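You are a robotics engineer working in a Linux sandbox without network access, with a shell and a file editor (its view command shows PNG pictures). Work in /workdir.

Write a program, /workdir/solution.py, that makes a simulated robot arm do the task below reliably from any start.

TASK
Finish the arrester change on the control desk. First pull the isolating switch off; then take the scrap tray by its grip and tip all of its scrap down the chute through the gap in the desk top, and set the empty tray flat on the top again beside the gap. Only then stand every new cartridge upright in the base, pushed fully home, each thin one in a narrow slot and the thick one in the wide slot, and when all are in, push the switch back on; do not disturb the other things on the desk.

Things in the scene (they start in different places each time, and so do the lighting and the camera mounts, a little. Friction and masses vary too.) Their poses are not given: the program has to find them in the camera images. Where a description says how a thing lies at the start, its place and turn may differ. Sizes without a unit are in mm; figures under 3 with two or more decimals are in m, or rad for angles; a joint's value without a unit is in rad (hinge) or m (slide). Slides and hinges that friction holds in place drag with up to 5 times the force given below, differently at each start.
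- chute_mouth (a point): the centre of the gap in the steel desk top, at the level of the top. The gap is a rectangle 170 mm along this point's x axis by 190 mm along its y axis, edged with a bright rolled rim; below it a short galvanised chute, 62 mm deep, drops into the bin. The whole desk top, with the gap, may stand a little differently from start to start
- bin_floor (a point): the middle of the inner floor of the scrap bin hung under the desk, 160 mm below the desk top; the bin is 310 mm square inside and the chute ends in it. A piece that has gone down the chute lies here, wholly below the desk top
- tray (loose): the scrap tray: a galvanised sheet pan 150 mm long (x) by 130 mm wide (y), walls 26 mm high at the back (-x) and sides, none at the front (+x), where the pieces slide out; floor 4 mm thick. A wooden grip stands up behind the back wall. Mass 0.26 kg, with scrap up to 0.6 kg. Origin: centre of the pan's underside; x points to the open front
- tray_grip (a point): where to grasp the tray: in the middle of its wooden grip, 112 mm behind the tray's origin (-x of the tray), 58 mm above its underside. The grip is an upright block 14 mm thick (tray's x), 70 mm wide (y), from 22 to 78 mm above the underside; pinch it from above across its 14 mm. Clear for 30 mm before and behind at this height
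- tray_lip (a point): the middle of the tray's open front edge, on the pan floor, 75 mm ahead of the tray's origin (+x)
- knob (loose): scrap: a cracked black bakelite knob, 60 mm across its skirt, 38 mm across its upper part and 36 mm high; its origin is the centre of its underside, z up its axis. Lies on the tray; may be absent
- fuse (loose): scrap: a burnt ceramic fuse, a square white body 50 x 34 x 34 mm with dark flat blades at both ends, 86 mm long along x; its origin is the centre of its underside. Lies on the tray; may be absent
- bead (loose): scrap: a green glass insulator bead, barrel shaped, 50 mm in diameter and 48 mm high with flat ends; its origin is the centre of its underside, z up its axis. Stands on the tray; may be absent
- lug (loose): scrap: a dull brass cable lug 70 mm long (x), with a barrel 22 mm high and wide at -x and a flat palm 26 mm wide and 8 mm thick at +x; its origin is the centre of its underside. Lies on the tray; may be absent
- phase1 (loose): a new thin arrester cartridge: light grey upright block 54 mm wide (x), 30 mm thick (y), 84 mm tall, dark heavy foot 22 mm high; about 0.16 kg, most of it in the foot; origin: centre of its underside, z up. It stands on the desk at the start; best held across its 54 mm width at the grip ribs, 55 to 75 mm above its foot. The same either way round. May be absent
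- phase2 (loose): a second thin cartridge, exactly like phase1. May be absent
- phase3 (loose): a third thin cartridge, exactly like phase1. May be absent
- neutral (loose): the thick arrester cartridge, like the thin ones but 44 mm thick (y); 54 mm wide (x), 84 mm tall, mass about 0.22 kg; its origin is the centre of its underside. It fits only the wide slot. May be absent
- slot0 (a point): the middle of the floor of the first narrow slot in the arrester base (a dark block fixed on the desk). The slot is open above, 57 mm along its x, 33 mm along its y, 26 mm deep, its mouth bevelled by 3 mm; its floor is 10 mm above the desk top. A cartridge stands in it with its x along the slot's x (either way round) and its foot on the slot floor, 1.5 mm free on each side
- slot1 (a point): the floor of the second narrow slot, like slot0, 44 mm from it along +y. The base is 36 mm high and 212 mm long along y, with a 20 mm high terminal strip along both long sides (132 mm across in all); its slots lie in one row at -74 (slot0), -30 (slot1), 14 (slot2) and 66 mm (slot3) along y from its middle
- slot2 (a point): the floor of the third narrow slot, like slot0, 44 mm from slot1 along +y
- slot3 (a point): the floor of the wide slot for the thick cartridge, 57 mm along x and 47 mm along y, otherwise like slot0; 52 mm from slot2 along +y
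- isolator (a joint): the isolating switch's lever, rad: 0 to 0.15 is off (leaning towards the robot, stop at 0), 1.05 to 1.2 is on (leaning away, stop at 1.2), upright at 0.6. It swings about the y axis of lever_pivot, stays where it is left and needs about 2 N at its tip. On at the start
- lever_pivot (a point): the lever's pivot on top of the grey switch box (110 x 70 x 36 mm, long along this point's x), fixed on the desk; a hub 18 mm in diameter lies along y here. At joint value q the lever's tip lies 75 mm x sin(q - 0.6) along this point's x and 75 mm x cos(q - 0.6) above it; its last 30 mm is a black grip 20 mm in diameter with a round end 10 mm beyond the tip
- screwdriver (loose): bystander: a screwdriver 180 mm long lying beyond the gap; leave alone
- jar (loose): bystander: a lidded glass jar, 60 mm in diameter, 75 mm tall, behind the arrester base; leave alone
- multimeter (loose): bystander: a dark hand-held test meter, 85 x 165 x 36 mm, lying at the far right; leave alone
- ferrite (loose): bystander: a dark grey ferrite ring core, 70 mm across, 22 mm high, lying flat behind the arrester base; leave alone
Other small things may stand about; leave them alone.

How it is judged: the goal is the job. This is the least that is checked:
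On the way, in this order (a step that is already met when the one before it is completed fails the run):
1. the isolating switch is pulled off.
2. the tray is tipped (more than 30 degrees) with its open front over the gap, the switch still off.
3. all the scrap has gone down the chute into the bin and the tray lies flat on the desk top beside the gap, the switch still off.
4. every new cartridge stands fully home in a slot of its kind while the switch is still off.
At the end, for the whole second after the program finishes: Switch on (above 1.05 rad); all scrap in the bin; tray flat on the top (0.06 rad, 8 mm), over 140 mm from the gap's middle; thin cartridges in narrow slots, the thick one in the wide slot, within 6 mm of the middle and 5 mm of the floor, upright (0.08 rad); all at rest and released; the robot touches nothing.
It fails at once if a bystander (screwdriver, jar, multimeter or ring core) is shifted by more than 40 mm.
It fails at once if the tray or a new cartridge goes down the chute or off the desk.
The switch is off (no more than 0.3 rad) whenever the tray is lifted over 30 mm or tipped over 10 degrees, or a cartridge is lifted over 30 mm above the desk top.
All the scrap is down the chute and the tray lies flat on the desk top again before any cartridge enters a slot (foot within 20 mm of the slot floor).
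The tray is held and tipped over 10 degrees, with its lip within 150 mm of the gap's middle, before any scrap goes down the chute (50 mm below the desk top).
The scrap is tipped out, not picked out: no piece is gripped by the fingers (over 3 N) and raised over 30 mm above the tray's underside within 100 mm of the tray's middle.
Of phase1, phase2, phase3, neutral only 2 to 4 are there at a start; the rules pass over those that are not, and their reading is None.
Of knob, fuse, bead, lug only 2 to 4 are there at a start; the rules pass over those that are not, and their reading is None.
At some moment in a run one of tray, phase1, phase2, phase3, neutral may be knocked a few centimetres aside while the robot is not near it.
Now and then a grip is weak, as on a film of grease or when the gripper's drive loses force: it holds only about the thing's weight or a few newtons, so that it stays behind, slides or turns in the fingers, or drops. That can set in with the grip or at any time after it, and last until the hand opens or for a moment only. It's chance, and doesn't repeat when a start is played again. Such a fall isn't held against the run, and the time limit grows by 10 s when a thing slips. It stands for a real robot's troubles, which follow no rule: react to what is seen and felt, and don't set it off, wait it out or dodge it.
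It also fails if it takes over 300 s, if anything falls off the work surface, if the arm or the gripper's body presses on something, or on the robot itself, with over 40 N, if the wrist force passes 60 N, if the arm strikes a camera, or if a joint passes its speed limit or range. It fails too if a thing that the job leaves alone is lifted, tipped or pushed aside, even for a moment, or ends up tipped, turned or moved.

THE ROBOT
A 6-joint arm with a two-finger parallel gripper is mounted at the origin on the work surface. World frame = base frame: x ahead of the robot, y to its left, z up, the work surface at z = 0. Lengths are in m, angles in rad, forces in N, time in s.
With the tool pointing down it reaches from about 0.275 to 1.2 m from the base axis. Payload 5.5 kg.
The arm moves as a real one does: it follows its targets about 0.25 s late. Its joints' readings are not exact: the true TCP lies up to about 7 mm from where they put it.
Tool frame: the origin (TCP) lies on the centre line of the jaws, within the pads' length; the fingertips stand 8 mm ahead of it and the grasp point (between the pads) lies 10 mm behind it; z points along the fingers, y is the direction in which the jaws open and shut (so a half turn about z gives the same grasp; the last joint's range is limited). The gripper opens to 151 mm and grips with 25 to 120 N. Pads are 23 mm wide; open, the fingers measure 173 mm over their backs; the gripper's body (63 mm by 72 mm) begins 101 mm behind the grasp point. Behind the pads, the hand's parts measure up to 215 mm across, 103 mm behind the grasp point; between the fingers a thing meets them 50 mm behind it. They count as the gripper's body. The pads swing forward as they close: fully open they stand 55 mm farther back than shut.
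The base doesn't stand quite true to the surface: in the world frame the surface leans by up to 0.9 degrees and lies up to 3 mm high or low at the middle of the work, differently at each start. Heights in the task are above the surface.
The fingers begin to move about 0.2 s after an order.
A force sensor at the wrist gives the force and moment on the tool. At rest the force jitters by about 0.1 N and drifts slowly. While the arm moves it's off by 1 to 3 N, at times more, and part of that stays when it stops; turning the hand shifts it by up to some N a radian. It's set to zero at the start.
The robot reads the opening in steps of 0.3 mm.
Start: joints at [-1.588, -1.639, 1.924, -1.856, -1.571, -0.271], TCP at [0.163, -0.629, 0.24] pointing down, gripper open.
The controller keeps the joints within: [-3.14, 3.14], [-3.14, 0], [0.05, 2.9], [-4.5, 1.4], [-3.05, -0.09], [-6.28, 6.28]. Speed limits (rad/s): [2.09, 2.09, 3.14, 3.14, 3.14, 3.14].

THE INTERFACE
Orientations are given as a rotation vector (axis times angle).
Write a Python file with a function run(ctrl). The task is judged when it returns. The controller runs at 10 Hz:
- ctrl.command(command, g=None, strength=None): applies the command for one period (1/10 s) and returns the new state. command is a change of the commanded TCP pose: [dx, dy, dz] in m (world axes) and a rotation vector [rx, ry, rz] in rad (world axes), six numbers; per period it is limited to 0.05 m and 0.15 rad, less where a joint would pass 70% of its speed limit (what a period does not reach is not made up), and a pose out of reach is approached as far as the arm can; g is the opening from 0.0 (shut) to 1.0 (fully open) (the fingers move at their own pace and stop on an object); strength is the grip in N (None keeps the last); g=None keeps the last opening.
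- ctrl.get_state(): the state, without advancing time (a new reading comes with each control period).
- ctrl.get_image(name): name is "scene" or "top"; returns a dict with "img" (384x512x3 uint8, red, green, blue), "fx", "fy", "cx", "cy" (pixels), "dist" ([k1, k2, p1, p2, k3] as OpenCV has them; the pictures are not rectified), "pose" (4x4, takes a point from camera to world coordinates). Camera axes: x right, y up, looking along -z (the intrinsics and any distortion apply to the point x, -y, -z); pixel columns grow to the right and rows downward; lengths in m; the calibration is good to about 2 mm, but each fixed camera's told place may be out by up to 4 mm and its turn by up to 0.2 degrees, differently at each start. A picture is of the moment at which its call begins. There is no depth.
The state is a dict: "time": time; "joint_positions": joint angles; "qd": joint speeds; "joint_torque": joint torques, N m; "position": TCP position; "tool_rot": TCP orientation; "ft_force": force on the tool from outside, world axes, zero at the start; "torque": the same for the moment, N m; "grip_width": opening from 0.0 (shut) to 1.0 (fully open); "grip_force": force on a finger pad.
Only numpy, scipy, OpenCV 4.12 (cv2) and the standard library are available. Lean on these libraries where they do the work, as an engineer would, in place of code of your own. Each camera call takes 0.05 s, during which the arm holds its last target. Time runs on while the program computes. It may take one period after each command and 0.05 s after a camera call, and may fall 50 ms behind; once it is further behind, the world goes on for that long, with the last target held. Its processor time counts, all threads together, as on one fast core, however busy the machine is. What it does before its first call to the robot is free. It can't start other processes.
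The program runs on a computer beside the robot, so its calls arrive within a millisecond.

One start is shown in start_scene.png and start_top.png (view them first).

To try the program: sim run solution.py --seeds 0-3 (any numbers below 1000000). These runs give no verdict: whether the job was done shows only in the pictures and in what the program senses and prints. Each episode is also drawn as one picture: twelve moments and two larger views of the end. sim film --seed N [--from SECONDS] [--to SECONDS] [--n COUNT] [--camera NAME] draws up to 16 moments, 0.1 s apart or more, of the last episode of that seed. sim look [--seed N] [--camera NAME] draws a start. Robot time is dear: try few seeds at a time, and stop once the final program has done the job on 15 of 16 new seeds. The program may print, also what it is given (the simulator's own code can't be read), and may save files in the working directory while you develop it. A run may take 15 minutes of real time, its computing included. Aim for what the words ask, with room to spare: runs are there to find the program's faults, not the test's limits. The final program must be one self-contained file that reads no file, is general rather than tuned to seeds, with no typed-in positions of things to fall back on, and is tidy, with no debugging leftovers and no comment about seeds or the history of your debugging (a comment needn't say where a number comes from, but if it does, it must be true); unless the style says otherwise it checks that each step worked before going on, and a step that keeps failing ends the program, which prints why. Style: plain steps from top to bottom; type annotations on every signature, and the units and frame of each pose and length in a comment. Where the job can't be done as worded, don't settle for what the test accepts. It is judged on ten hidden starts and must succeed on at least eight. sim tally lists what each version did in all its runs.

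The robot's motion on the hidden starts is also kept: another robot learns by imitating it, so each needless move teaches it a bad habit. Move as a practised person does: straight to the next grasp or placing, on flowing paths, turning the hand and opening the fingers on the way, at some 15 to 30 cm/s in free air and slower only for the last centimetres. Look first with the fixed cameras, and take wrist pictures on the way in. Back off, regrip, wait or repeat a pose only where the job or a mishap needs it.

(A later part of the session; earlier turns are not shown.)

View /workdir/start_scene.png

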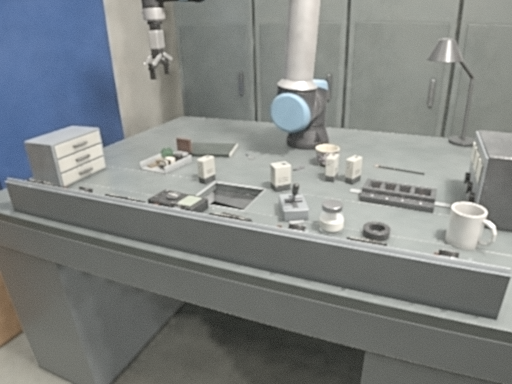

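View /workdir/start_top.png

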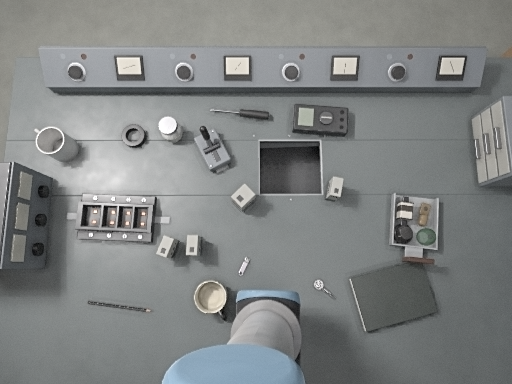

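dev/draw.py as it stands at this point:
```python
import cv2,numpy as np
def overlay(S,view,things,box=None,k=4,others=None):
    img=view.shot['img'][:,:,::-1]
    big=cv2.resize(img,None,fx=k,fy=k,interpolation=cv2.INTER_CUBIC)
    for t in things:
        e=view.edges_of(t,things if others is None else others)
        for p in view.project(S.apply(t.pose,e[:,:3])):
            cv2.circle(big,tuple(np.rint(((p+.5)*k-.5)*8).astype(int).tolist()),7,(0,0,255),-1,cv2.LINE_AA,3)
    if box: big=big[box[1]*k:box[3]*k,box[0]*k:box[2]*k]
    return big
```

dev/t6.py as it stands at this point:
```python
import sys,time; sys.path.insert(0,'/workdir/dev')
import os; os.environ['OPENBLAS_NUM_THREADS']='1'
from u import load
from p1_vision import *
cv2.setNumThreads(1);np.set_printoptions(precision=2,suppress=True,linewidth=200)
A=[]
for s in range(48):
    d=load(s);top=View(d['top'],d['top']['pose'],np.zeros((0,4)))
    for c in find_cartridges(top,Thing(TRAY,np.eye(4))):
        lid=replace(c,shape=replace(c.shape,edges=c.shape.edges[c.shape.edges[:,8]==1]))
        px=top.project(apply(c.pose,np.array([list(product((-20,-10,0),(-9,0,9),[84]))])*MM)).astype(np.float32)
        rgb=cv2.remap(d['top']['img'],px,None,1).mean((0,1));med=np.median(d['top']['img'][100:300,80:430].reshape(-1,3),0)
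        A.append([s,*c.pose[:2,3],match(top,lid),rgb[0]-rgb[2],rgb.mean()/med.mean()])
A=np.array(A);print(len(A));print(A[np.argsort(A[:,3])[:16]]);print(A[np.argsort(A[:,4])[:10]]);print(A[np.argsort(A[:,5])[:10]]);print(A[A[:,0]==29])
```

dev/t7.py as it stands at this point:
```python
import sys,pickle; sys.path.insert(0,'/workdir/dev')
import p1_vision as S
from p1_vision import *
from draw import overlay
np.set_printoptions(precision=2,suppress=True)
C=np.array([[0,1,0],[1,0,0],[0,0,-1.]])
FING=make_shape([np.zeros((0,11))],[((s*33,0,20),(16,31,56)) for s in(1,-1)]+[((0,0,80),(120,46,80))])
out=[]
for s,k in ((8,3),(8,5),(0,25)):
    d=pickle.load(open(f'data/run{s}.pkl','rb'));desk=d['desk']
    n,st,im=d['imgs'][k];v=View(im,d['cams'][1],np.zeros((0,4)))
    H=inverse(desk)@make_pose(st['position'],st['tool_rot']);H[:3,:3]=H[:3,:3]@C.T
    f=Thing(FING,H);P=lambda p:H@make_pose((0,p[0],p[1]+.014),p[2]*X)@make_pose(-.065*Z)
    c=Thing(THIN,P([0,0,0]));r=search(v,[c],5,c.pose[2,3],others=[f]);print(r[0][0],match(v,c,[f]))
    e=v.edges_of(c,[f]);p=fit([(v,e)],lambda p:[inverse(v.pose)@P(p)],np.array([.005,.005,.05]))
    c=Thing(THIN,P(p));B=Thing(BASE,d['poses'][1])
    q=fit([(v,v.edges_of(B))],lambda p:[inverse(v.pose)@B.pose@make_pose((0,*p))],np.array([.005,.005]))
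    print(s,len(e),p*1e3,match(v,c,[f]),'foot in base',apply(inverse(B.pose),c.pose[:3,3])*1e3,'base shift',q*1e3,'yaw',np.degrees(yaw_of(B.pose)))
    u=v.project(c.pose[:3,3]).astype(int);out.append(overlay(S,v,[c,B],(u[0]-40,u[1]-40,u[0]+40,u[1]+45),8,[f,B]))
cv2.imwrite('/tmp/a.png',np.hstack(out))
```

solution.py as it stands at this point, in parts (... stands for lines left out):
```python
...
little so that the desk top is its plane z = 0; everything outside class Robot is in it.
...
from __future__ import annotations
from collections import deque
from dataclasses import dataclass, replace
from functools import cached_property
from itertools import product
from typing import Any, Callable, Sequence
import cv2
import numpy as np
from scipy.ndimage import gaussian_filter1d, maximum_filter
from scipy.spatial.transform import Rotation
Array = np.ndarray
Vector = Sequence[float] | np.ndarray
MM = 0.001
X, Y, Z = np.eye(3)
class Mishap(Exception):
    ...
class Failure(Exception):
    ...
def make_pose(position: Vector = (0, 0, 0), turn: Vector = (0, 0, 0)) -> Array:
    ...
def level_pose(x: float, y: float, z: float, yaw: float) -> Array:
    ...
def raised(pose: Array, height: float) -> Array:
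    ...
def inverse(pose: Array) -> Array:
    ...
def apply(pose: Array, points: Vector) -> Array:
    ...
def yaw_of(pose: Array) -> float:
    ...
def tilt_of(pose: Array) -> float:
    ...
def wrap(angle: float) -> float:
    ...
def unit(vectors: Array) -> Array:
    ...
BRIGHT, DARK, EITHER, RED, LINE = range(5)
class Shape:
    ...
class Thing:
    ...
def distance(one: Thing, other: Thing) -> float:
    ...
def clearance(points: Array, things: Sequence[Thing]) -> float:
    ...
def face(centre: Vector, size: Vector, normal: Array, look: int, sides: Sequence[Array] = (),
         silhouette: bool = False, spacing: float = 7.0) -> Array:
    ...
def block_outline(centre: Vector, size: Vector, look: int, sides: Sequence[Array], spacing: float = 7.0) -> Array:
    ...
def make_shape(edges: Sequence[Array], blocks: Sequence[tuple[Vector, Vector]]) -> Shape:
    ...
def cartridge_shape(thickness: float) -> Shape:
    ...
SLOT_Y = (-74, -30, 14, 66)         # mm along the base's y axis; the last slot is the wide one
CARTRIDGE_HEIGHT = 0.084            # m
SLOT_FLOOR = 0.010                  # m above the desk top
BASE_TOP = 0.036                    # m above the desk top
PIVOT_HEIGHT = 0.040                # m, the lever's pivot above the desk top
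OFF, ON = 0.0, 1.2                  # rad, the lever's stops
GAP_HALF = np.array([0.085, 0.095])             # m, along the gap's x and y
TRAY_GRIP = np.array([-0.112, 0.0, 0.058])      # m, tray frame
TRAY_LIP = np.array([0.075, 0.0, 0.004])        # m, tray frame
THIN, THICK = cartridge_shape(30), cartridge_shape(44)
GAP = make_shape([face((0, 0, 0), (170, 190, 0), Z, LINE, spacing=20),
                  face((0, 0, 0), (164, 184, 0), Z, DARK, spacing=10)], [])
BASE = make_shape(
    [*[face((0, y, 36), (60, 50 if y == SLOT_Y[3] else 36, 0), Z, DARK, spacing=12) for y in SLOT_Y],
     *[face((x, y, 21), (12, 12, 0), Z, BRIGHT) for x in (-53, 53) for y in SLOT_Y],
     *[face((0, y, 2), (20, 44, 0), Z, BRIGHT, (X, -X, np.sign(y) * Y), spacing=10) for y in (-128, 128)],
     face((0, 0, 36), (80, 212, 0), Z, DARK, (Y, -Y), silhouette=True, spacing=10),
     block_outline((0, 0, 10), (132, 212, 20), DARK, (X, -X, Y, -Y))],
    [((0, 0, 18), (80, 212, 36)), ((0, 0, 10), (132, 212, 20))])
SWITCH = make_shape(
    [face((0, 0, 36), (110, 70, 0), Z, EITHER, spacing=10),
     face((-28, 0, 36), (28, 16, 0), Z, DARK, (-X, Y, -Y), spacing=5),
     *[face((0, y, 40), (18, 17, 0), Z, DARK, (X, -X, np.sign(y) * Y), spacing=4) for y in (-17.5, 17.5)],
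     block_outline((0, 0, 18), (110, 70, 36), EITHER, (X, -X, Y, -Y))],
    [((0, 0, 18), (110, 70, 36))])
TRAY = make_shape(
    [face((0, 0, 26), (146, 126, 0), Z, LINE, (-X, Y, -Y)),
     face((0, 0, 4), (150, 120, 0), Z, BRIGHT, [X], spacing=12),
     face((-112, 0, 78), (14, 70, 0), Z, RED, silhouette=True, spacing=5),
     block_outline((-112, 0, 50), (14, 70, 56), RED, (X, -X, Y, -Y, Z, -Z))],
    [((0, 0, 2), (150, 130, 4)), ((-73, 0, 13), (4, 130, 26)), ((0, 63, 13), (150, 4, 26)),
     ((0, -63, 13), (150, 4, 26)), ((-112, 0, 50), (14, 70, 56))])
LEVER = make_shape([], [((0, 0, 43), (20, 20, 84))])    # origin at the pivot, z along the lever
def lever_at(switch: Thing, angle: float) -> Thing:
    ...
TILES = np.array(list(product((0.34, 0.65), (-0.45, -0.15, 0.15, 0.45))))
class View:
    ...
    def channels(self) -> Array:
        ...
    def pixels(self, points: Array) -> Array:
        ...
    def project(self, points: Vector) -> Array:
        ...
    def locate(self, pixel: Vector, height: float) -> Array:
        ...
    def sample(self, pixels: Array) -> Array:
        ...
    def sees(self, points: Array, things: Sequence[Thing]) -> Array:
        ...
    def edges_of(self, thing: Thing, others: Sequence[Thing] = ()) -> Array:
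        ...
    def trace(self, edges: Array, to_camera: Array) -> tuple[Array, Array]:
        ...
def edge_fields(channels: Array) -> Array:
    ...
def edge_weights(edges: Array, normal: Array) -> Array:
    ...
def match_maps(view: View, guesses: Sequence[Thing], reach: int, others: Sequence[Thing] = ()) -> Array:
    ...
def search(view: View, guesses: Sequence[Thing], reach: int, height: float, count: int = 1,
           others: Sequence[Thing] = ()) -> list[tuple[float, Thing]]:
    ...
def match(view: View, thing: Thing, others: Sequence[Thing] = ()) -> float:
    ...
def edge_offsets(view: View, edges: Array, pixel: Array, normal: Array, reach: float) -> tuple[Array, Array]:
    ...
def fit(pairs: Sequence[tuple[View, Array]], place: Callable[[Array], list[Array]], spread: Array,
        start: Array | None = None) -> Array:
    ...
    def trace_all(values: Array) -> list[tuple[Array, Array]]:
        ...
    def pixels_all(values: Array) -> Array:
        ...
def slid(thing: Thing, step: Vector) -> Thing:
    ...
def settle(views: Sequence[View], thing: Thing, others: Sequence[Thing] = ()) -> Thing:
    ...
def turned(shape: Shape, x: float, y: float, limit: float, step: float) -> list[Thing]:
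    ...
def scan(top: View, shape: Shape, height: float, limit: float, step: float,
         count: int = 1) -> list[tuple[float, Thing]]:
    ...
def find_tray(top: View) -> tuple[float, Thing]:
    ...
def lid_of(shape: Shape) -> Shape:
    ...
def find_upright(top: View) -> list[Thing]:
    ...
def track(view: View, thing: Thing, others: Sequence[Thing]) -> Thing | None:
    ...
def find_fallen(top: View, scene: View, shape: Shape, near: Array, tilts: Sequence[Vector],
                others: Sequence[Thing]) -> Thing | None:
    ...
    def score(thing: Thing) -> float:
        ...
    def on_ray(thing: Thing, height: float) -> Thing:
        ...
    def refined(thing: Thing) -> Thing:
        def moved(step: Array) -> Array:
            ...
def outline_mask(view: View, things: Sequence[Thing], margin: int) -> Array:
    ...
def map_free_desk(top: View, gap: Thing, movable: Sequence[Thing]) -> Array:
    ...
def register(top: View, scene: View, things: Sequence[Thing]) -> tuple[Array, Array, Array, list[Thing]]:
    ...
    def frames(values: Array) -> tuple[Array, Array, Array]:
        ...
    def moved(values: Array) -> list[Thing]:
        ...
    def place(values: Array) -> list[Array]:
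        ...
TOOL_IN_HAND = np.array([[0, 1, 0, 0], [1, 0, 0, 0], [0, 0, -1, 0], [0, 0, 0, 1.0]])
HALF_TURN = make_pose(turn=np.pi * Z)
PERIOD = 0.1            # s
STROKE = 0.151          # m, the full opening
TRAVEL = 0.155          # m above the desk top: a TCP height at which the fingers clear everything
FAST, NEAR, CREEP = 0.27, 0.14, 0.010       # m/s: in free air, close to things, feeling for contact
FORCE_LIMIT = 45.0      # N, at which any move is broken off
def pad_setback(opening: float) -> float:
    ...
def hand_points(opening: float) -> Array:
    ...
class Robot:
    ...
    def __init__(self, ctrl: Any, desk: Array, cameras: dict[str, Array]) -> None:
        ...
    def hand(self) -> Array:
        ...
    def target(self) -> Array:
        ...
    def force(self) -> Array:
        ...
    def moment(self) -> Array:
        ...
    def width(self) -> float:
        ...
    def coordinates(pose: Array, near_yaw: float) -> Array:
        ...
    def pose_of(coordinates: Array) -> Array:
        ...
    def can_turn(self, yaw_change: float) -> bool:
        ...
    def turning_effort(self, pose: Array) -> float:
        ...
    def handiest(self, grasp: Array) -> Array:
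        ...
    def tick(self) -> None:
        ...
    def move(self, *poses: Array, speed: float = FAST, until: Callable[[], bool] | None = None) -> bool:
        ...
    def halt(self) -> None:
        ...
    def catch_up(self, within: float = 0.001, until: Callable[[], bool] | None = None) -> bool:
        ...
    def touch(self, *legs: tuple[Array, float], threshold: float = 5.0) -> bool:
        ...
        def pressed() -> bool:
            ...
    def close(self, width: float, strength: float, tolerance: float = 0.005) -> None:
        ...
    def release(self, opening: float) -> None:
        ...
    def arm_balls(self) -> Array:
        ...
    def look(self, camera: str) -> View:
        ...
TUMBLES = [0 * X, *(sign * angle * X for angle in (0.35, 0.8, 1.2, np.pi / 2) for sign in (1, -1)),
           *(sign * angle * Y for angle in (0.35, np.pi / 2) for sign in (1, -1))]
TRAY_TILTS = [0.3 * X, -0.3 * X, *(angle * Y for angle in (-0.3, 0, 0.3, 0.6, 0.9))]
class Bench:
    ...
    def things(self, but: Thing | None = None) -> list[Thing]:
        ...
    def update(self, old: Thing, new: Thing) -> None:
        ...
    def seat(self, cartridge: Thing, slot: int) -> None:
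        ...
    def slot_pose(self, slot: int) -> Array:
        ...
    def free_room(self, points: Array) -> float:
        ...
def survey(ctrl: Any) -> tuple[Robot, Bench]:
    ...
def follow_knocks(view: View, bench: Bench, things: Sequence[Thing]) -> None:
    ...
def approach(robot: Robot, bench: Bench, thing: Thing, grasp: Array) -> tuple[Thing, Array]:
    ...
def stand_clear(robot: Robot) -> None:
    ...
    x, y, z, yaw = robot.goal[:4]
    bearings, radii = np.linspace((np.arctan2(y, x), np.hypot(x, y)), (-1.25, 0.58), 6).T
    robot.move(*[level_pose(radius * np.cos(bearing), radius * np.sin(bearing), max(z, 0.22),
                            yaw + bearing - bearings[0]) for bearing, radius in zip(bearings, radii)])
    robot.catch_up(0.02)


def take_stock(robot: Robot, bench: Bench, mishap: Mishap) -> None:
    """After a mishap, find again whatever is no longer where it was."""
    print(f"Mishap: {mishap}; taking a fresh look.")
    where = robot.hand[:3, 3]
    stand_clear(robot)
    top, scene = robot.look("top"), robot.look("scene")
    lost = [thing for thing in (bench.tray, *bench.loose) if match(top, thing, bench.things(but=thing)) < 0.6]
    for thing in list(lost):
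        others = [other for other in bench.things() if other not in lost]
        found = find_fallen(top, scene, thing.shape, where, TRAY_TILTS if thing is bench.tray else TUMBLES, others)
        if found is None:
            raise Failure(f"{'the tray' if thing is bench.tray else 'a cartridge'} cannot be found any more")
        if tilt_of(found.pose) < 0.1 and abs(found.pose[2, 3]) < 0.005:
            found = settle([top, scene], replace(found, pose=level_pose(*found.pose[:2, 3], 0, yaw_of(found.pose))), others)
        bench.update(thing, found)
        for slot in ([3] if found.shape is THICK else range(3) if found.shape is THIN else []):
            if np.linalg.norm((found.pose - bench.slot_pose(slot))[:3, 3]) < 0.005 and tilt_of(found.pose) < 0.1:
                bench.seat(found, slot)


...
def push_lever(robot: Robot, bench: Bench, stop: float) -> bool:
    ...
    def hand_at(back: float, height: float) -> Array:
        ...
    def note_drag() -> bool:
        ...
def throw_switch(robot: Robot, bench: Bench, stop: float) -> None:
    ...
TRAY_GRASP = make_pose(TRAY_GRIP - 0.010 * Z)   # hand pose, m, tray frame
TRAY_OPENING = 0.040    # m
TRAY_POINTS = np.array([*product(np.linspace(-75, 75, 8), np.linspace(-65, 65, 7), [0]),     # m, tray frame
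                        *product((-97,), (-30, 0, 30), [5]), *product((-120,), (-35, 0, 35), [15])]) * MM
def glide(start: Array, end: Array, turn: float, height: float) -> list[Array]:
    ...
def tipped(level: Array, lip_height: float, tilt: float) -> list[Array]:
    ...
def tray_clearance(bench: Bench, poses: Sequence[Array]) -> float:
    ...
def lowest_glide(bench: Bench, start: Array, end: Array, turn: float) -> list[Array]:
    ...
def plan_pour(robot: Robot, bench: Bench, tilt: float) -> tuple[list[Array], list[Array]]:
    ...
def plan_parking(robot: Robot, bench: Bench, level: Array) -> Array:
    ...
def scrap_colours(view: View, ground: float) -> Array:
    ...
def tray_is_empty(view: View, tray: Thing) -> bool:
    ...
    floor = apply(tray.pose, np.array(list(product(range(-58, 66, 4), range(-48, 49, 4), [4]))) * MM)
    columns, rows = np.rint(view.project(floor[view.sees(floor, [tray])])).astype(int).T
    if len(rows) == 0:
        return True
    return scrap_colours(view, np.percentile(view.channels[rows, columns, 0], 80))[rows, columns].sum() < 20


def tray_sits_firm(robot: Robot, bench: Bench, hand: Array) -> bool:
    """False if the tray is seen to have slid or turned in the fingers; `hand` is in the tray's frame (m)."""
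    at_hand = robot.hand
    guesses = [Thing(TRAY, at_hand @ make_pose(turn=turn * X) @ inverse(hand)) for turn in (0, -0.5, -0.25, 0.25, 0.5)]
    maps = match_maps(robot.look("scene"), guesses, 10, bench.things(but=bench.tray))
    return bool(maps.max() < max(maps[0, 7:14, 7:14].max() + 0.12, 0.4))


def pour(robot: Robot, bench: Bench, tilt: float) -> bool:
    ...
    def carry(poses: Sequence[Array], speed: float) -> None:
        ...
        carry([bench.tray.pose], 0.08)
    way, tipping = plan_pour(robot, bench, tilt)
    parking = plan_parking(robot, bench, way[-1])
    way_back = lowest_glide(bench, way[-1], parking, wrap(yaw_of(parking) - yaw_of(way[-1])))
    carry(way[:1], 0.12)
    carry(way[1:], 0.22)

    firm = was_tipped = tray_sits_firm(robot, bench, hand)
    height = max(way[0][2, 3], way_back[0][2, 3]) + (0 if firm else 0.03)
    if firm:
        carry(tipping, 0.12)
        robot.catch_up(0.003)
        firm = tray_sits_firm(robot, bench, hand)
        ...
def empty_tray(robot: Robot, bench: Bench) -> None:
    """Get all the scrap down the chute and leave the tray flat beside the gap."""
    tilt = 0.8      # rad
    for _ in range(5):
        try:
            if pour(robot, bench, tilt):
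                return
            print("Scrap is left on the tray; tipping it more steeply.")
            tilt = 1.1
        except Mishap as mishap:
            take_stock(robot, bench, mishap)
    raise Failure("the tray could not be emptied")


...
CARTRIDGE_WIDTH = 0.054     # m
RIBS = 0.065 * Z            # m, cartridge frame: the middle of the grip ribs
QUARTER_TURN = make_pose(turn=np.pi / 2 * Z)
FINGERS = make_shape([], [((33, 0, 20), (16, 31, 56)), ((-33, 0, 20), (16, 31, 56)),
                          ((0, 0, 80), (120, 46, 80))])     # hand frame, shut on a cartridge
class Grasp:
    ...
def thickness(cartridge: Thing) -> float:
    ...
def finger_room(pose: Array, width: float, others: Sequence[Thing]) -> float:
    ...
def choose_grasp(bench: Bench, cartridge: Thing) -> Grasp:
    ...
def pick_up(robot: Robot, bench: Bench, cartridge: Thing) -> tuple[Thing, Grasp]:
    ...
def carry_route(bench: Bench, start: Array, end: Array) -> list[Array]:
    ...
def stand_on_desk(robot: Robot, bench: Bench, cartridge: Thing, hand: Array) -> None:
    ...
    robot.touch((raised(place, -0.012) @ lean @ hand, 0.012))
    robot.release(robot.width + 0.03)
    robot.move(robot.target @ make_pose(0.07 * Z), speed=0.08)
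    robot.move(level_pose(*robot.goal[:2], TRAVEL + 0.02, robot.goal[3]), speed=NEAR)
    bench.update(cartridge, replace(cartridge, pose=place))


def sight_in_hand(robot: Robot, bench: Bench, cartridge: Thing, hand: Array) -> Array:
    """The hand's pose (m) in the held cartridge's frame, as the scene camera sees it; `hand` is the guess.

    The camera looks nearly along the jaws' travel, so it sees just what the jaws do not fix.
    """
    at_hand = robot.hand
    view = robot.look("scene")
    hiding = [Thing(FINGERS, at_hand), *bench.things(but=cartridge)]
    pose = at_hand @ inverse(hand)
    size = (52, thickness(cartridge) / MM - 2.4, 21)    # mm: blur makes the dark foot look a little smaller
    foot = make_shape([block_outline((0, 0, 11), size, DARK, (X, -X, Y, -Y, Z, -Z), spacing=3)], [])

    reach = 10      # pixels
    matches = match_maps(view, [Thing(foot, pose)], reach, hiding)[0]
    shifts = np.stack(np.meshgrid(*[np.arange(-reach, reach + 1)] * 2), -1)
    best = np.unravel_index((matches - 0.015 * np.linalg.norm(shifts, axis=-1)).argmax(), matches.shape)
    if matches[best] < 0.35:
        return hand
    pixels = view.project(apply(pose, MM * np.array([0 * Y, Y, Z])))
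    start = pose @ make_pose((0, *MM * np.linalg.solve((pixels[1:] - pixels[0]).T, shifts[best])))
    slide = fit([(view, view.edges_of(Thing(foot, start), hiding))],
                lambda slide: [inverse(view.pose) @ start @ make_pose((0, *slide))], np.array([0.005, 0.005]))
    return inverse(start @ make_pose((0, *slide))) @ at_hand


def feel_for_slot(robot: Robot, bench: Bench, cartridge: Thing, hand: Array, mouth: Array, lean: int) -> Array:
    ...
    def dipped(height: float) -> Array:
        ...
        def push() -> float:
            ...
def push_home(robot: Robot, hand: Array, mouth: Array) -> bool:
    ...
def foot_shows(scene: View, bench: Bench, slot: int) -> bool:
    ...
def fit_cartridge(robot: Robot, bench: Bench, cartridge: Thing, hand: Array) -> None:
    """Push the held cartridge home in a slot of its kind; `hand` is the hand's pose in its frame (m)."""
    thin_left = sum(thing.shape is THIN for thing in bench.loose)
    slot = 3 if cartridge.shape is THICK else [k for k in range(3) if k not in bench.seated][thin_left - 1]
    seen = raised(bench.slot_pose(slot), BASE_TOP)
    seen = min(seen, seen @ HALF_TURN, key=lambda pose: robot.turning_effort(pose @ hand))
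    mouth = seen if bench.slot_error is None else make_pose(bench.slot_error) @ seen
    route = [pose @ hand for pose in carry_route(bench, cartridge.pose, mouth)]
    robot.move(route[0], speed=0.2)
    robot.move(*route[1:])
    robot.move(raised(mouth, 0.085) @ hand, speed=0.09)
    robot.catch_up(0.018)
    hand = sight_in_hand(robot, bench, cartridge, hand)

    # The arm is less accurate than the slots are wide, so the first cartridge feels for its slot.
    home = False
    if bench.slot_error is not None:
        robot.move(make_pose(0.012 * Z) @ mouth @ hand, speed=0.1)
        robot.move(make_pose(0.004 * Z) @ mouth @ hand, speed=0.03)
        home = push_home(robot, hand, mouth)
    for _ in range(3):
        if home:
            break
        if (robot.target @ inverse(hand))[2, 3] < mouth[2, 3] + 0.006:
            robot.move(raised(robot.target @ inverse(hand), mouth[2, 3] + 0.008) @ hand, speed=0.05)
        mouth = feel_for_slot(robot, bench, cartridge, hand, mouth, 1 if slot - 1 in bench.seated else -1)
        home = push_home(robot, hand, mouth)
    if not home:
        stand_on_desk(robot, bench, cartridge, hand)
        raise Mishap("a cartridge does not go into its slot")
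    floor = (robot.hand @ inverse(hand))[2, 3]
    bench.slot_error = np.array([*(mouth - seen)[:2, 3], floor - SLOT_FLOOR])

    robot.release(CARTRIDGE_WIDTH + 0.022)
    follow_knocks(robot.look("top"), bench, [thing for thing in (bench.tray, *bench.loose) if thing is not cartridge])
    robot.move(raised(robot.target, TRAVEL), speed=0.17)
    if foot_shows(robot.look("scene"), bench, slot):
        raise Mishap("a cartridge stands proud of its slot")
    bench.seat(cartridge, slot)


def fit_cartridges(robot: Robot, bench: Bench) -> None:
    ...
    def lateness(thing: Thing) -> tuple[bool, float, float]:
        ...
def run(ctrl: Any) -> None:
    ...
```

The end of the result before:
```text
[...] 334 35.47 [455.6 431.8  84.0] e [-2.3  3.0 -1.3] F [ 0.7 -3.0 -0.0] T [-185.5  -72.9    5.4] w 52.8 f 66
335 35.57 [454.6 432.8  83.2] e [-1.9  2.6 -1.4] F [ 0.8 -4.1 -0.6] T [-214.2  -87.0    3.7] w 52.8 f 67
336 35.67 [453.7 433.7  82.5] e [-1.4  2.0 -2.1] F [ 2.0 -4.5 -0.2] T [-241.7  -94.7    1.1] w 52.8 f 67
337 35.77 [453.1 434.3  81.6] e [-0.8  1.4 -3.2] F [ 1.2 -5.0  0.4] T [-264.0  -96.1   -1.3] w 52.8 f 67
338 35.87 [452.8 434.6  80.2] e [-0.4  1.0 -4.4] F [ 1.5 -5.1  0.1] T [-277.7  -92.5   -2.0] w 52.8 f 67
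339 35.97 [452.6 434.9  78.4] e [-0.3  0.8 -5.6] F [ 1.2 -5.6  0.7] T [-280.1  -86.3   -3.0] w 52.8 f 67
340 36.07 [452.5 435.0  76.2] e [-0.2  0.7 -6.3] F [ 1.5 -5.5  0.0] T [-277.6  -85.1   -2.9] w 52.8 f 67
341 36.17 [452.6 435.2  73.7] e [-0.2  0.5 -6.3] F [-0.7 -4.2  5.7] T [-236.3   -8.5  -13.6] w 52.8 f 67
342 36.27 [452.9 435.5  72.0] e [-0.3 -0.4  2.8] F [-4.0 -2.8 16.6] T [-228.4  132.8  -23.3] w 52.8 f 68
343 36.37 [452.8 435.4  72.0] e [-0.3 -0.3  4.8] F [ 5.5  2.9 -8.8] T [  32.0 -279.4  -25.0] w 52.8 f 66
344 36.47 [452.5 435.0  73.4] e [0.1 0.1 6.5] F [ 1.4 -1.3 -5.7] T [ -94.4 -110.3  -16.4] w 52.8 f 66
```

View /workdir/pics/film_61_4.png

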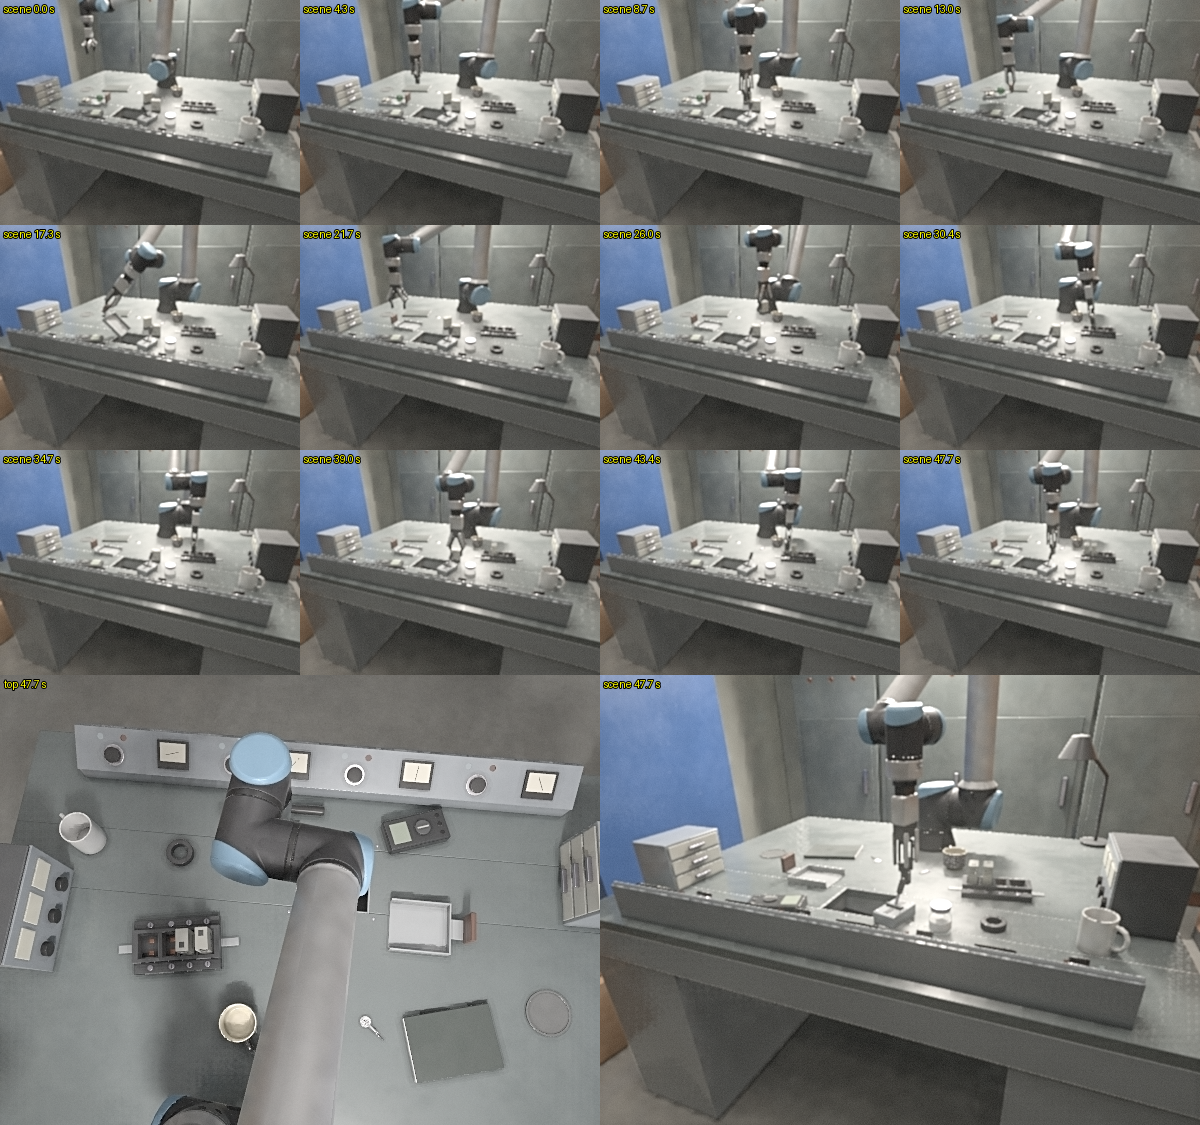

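```bash
cd /workdir; cat > dev/rp.py <<'E'
import sys,pickle,os; sys.path[:0]=['/workdir/dev','/workdir']
os.environ['OPENBLAS_NUM_THREADS']='1'
import solution as S
from solution import *
from draw import overlay
np.set_printoptions(precision=2,suppress=True,linewidth=200);cv2.setNumThreads(1)
class C:
    def get_state(s): return s.st
    def get_image(s,n): return s.im
class Run:
    def __init__(s,path):
        s.d=d=pickle.load(open(path,'rb'));s.c=C();s.c.st=d['imgs'][0][1]
        s.r=Robot(s.c,d['desk'],dict(zip(('top','scene'),d['cams'])))
        P=d['poses'];s.gap,s.base,s.sw,s.tray=[Thing(a,b) for a,b in zip((GAP,BASE,SWITCH,TRAY),P)]
        s.carts=[Thing(THICK if k else THIN,p) for k,p in zip(d['kinds'],P[4:])]
    def view(s,k):
        n,s.r.state,s.c.im=s.d['imgs'][k];return s.r.look(n)
    def at(s,name): return [(i,k) for n,i,k in s.d['notes'] if n==name]
def crop(v,things,p,w=40,h=45,k=5,others=None):
    u=np.clip(v.project(p).astype(int),(w,h),(511-w,383-h));return overlay(S,v,things,(u[0]-w,u[1]-h,u[0]+w,u[1]+h),k,others)
def grid(o,n,name='/tmp/a.png'):
    o=o+[o[0]*0]*(-len(o)%n);cv2.imwrite(name,np.vstack([np.hstack(o[i:i+n]) for i in range(0,len(o),n)]))
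E
cat > dev/t9.py <<'E'
from rp import *
o=[]
for s in (1,2,3,4):
    R=Run(f'data/b1/run{s}.pkl')
    for i,k in R.at('sight_in_hand'):
        v=R.view(k);H=R.r.hand;L=R.d['log']
        print(s,i,'v',(L[i-1]['m']-L[i-2]['m'])[:3]*1e4,L[i-1]['grip_force'])
        o.append(crop(v,[Thing(THIN,H@make_pose(-.051*Z)),R.base],H[:3,3]-.05*Z,35,45,5,[R.base,Thing(FINGERS,H)]))
grid(o,5)
o=[]
for s in (1,3):
    R=Run(f'data/b1/run{s}.pkl')
    for i,k in R.at('take_stock'):
        if k+1>=len(R.d['imgs']): continue
        t,sc=R.view(k),R.view(k+1);print(s,i,[round(match(t,c,R.carts+[R.base]),2) for c in R.carts],[round(match(t,replace(c,shape=lid_of(c.shape))),2) for c in R.carts])
        o.append(np.hstack([overlay(S,t,[],(70,130,450,280),2),overlay(S,sc,[],(110,110,490,260),2)]))
grid(o,1,'/tmp/b.png')
R=Run('data/b1/run3.pkl');i,k=R.at('tray_sits_firm')[0];v=R.view(k);print(R.d['log'][i-1]['m']-R.d['log'][i-2]['m'])
H=R.r.hand;o=[crop(v,[Thing(TRAY,H@f@inverse(TRAY_GRASP))],H[:3,3],70,45) for f in(np.eye(4),HALF_TURN)];grid(o,2,'/tmp/c.png')
E
python3 dev/t9.py
```

View /tmp/a.png

View /tmp/b.png

View /tmp/c.png

```text
1 268 v [ -5.6   47.71 -54.82] 62.93518424034119
1 688 v [ -6.15  47.51 -55.62] 68.32230806350708
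1 815 v [ 37.4   26.34 -55.37] 62.612632513046265
1 971 v [  3.09  42.74 -54.39] 62.62338638305664
2 238 v [ -0.3   46.62 -54.63] 63.56896162033081
2 377 v [-20.94  40.3  -53.99] 63.57270319946565
2 526 v [ -2.93  48.46 -54.57] 63.55008244514465
3 521 v [ -0.49  11.03 -72.97] 63.20456027984619
4 252 v [ -7.24  44.82 -54.65] 62.915886640548706
4 392 v [-20.33  22.63 -53.97] 62.979029417037964
1 567 [0.62, 0.48, 0.67, -0.06] [0.86, 0.84, 0.83, -0.01]
1 1155 [0.0, 0.48, -0.02, -0.07] [0.01, 0.84, -0.01, -0.02]
3 190 [0.49, 0.66, 0.58, 0.49] [0.86, 0.84, 0.87, 0.84]
3 409 [0.48, 0.66, 0.38, -0.08] [0.86, 0.84, 0.73, -0.03]
3 684 [0.47, -0.03, 0.44, -0.08] [0.87, -0.04, 0.73, -0.03]
3 799 [0.49, -0.0, 0.43, -0.07] [0.86, -0.0, 0.73, -0.01]
[ 0.   0.   0.  -0.1  0.   0. ]
```

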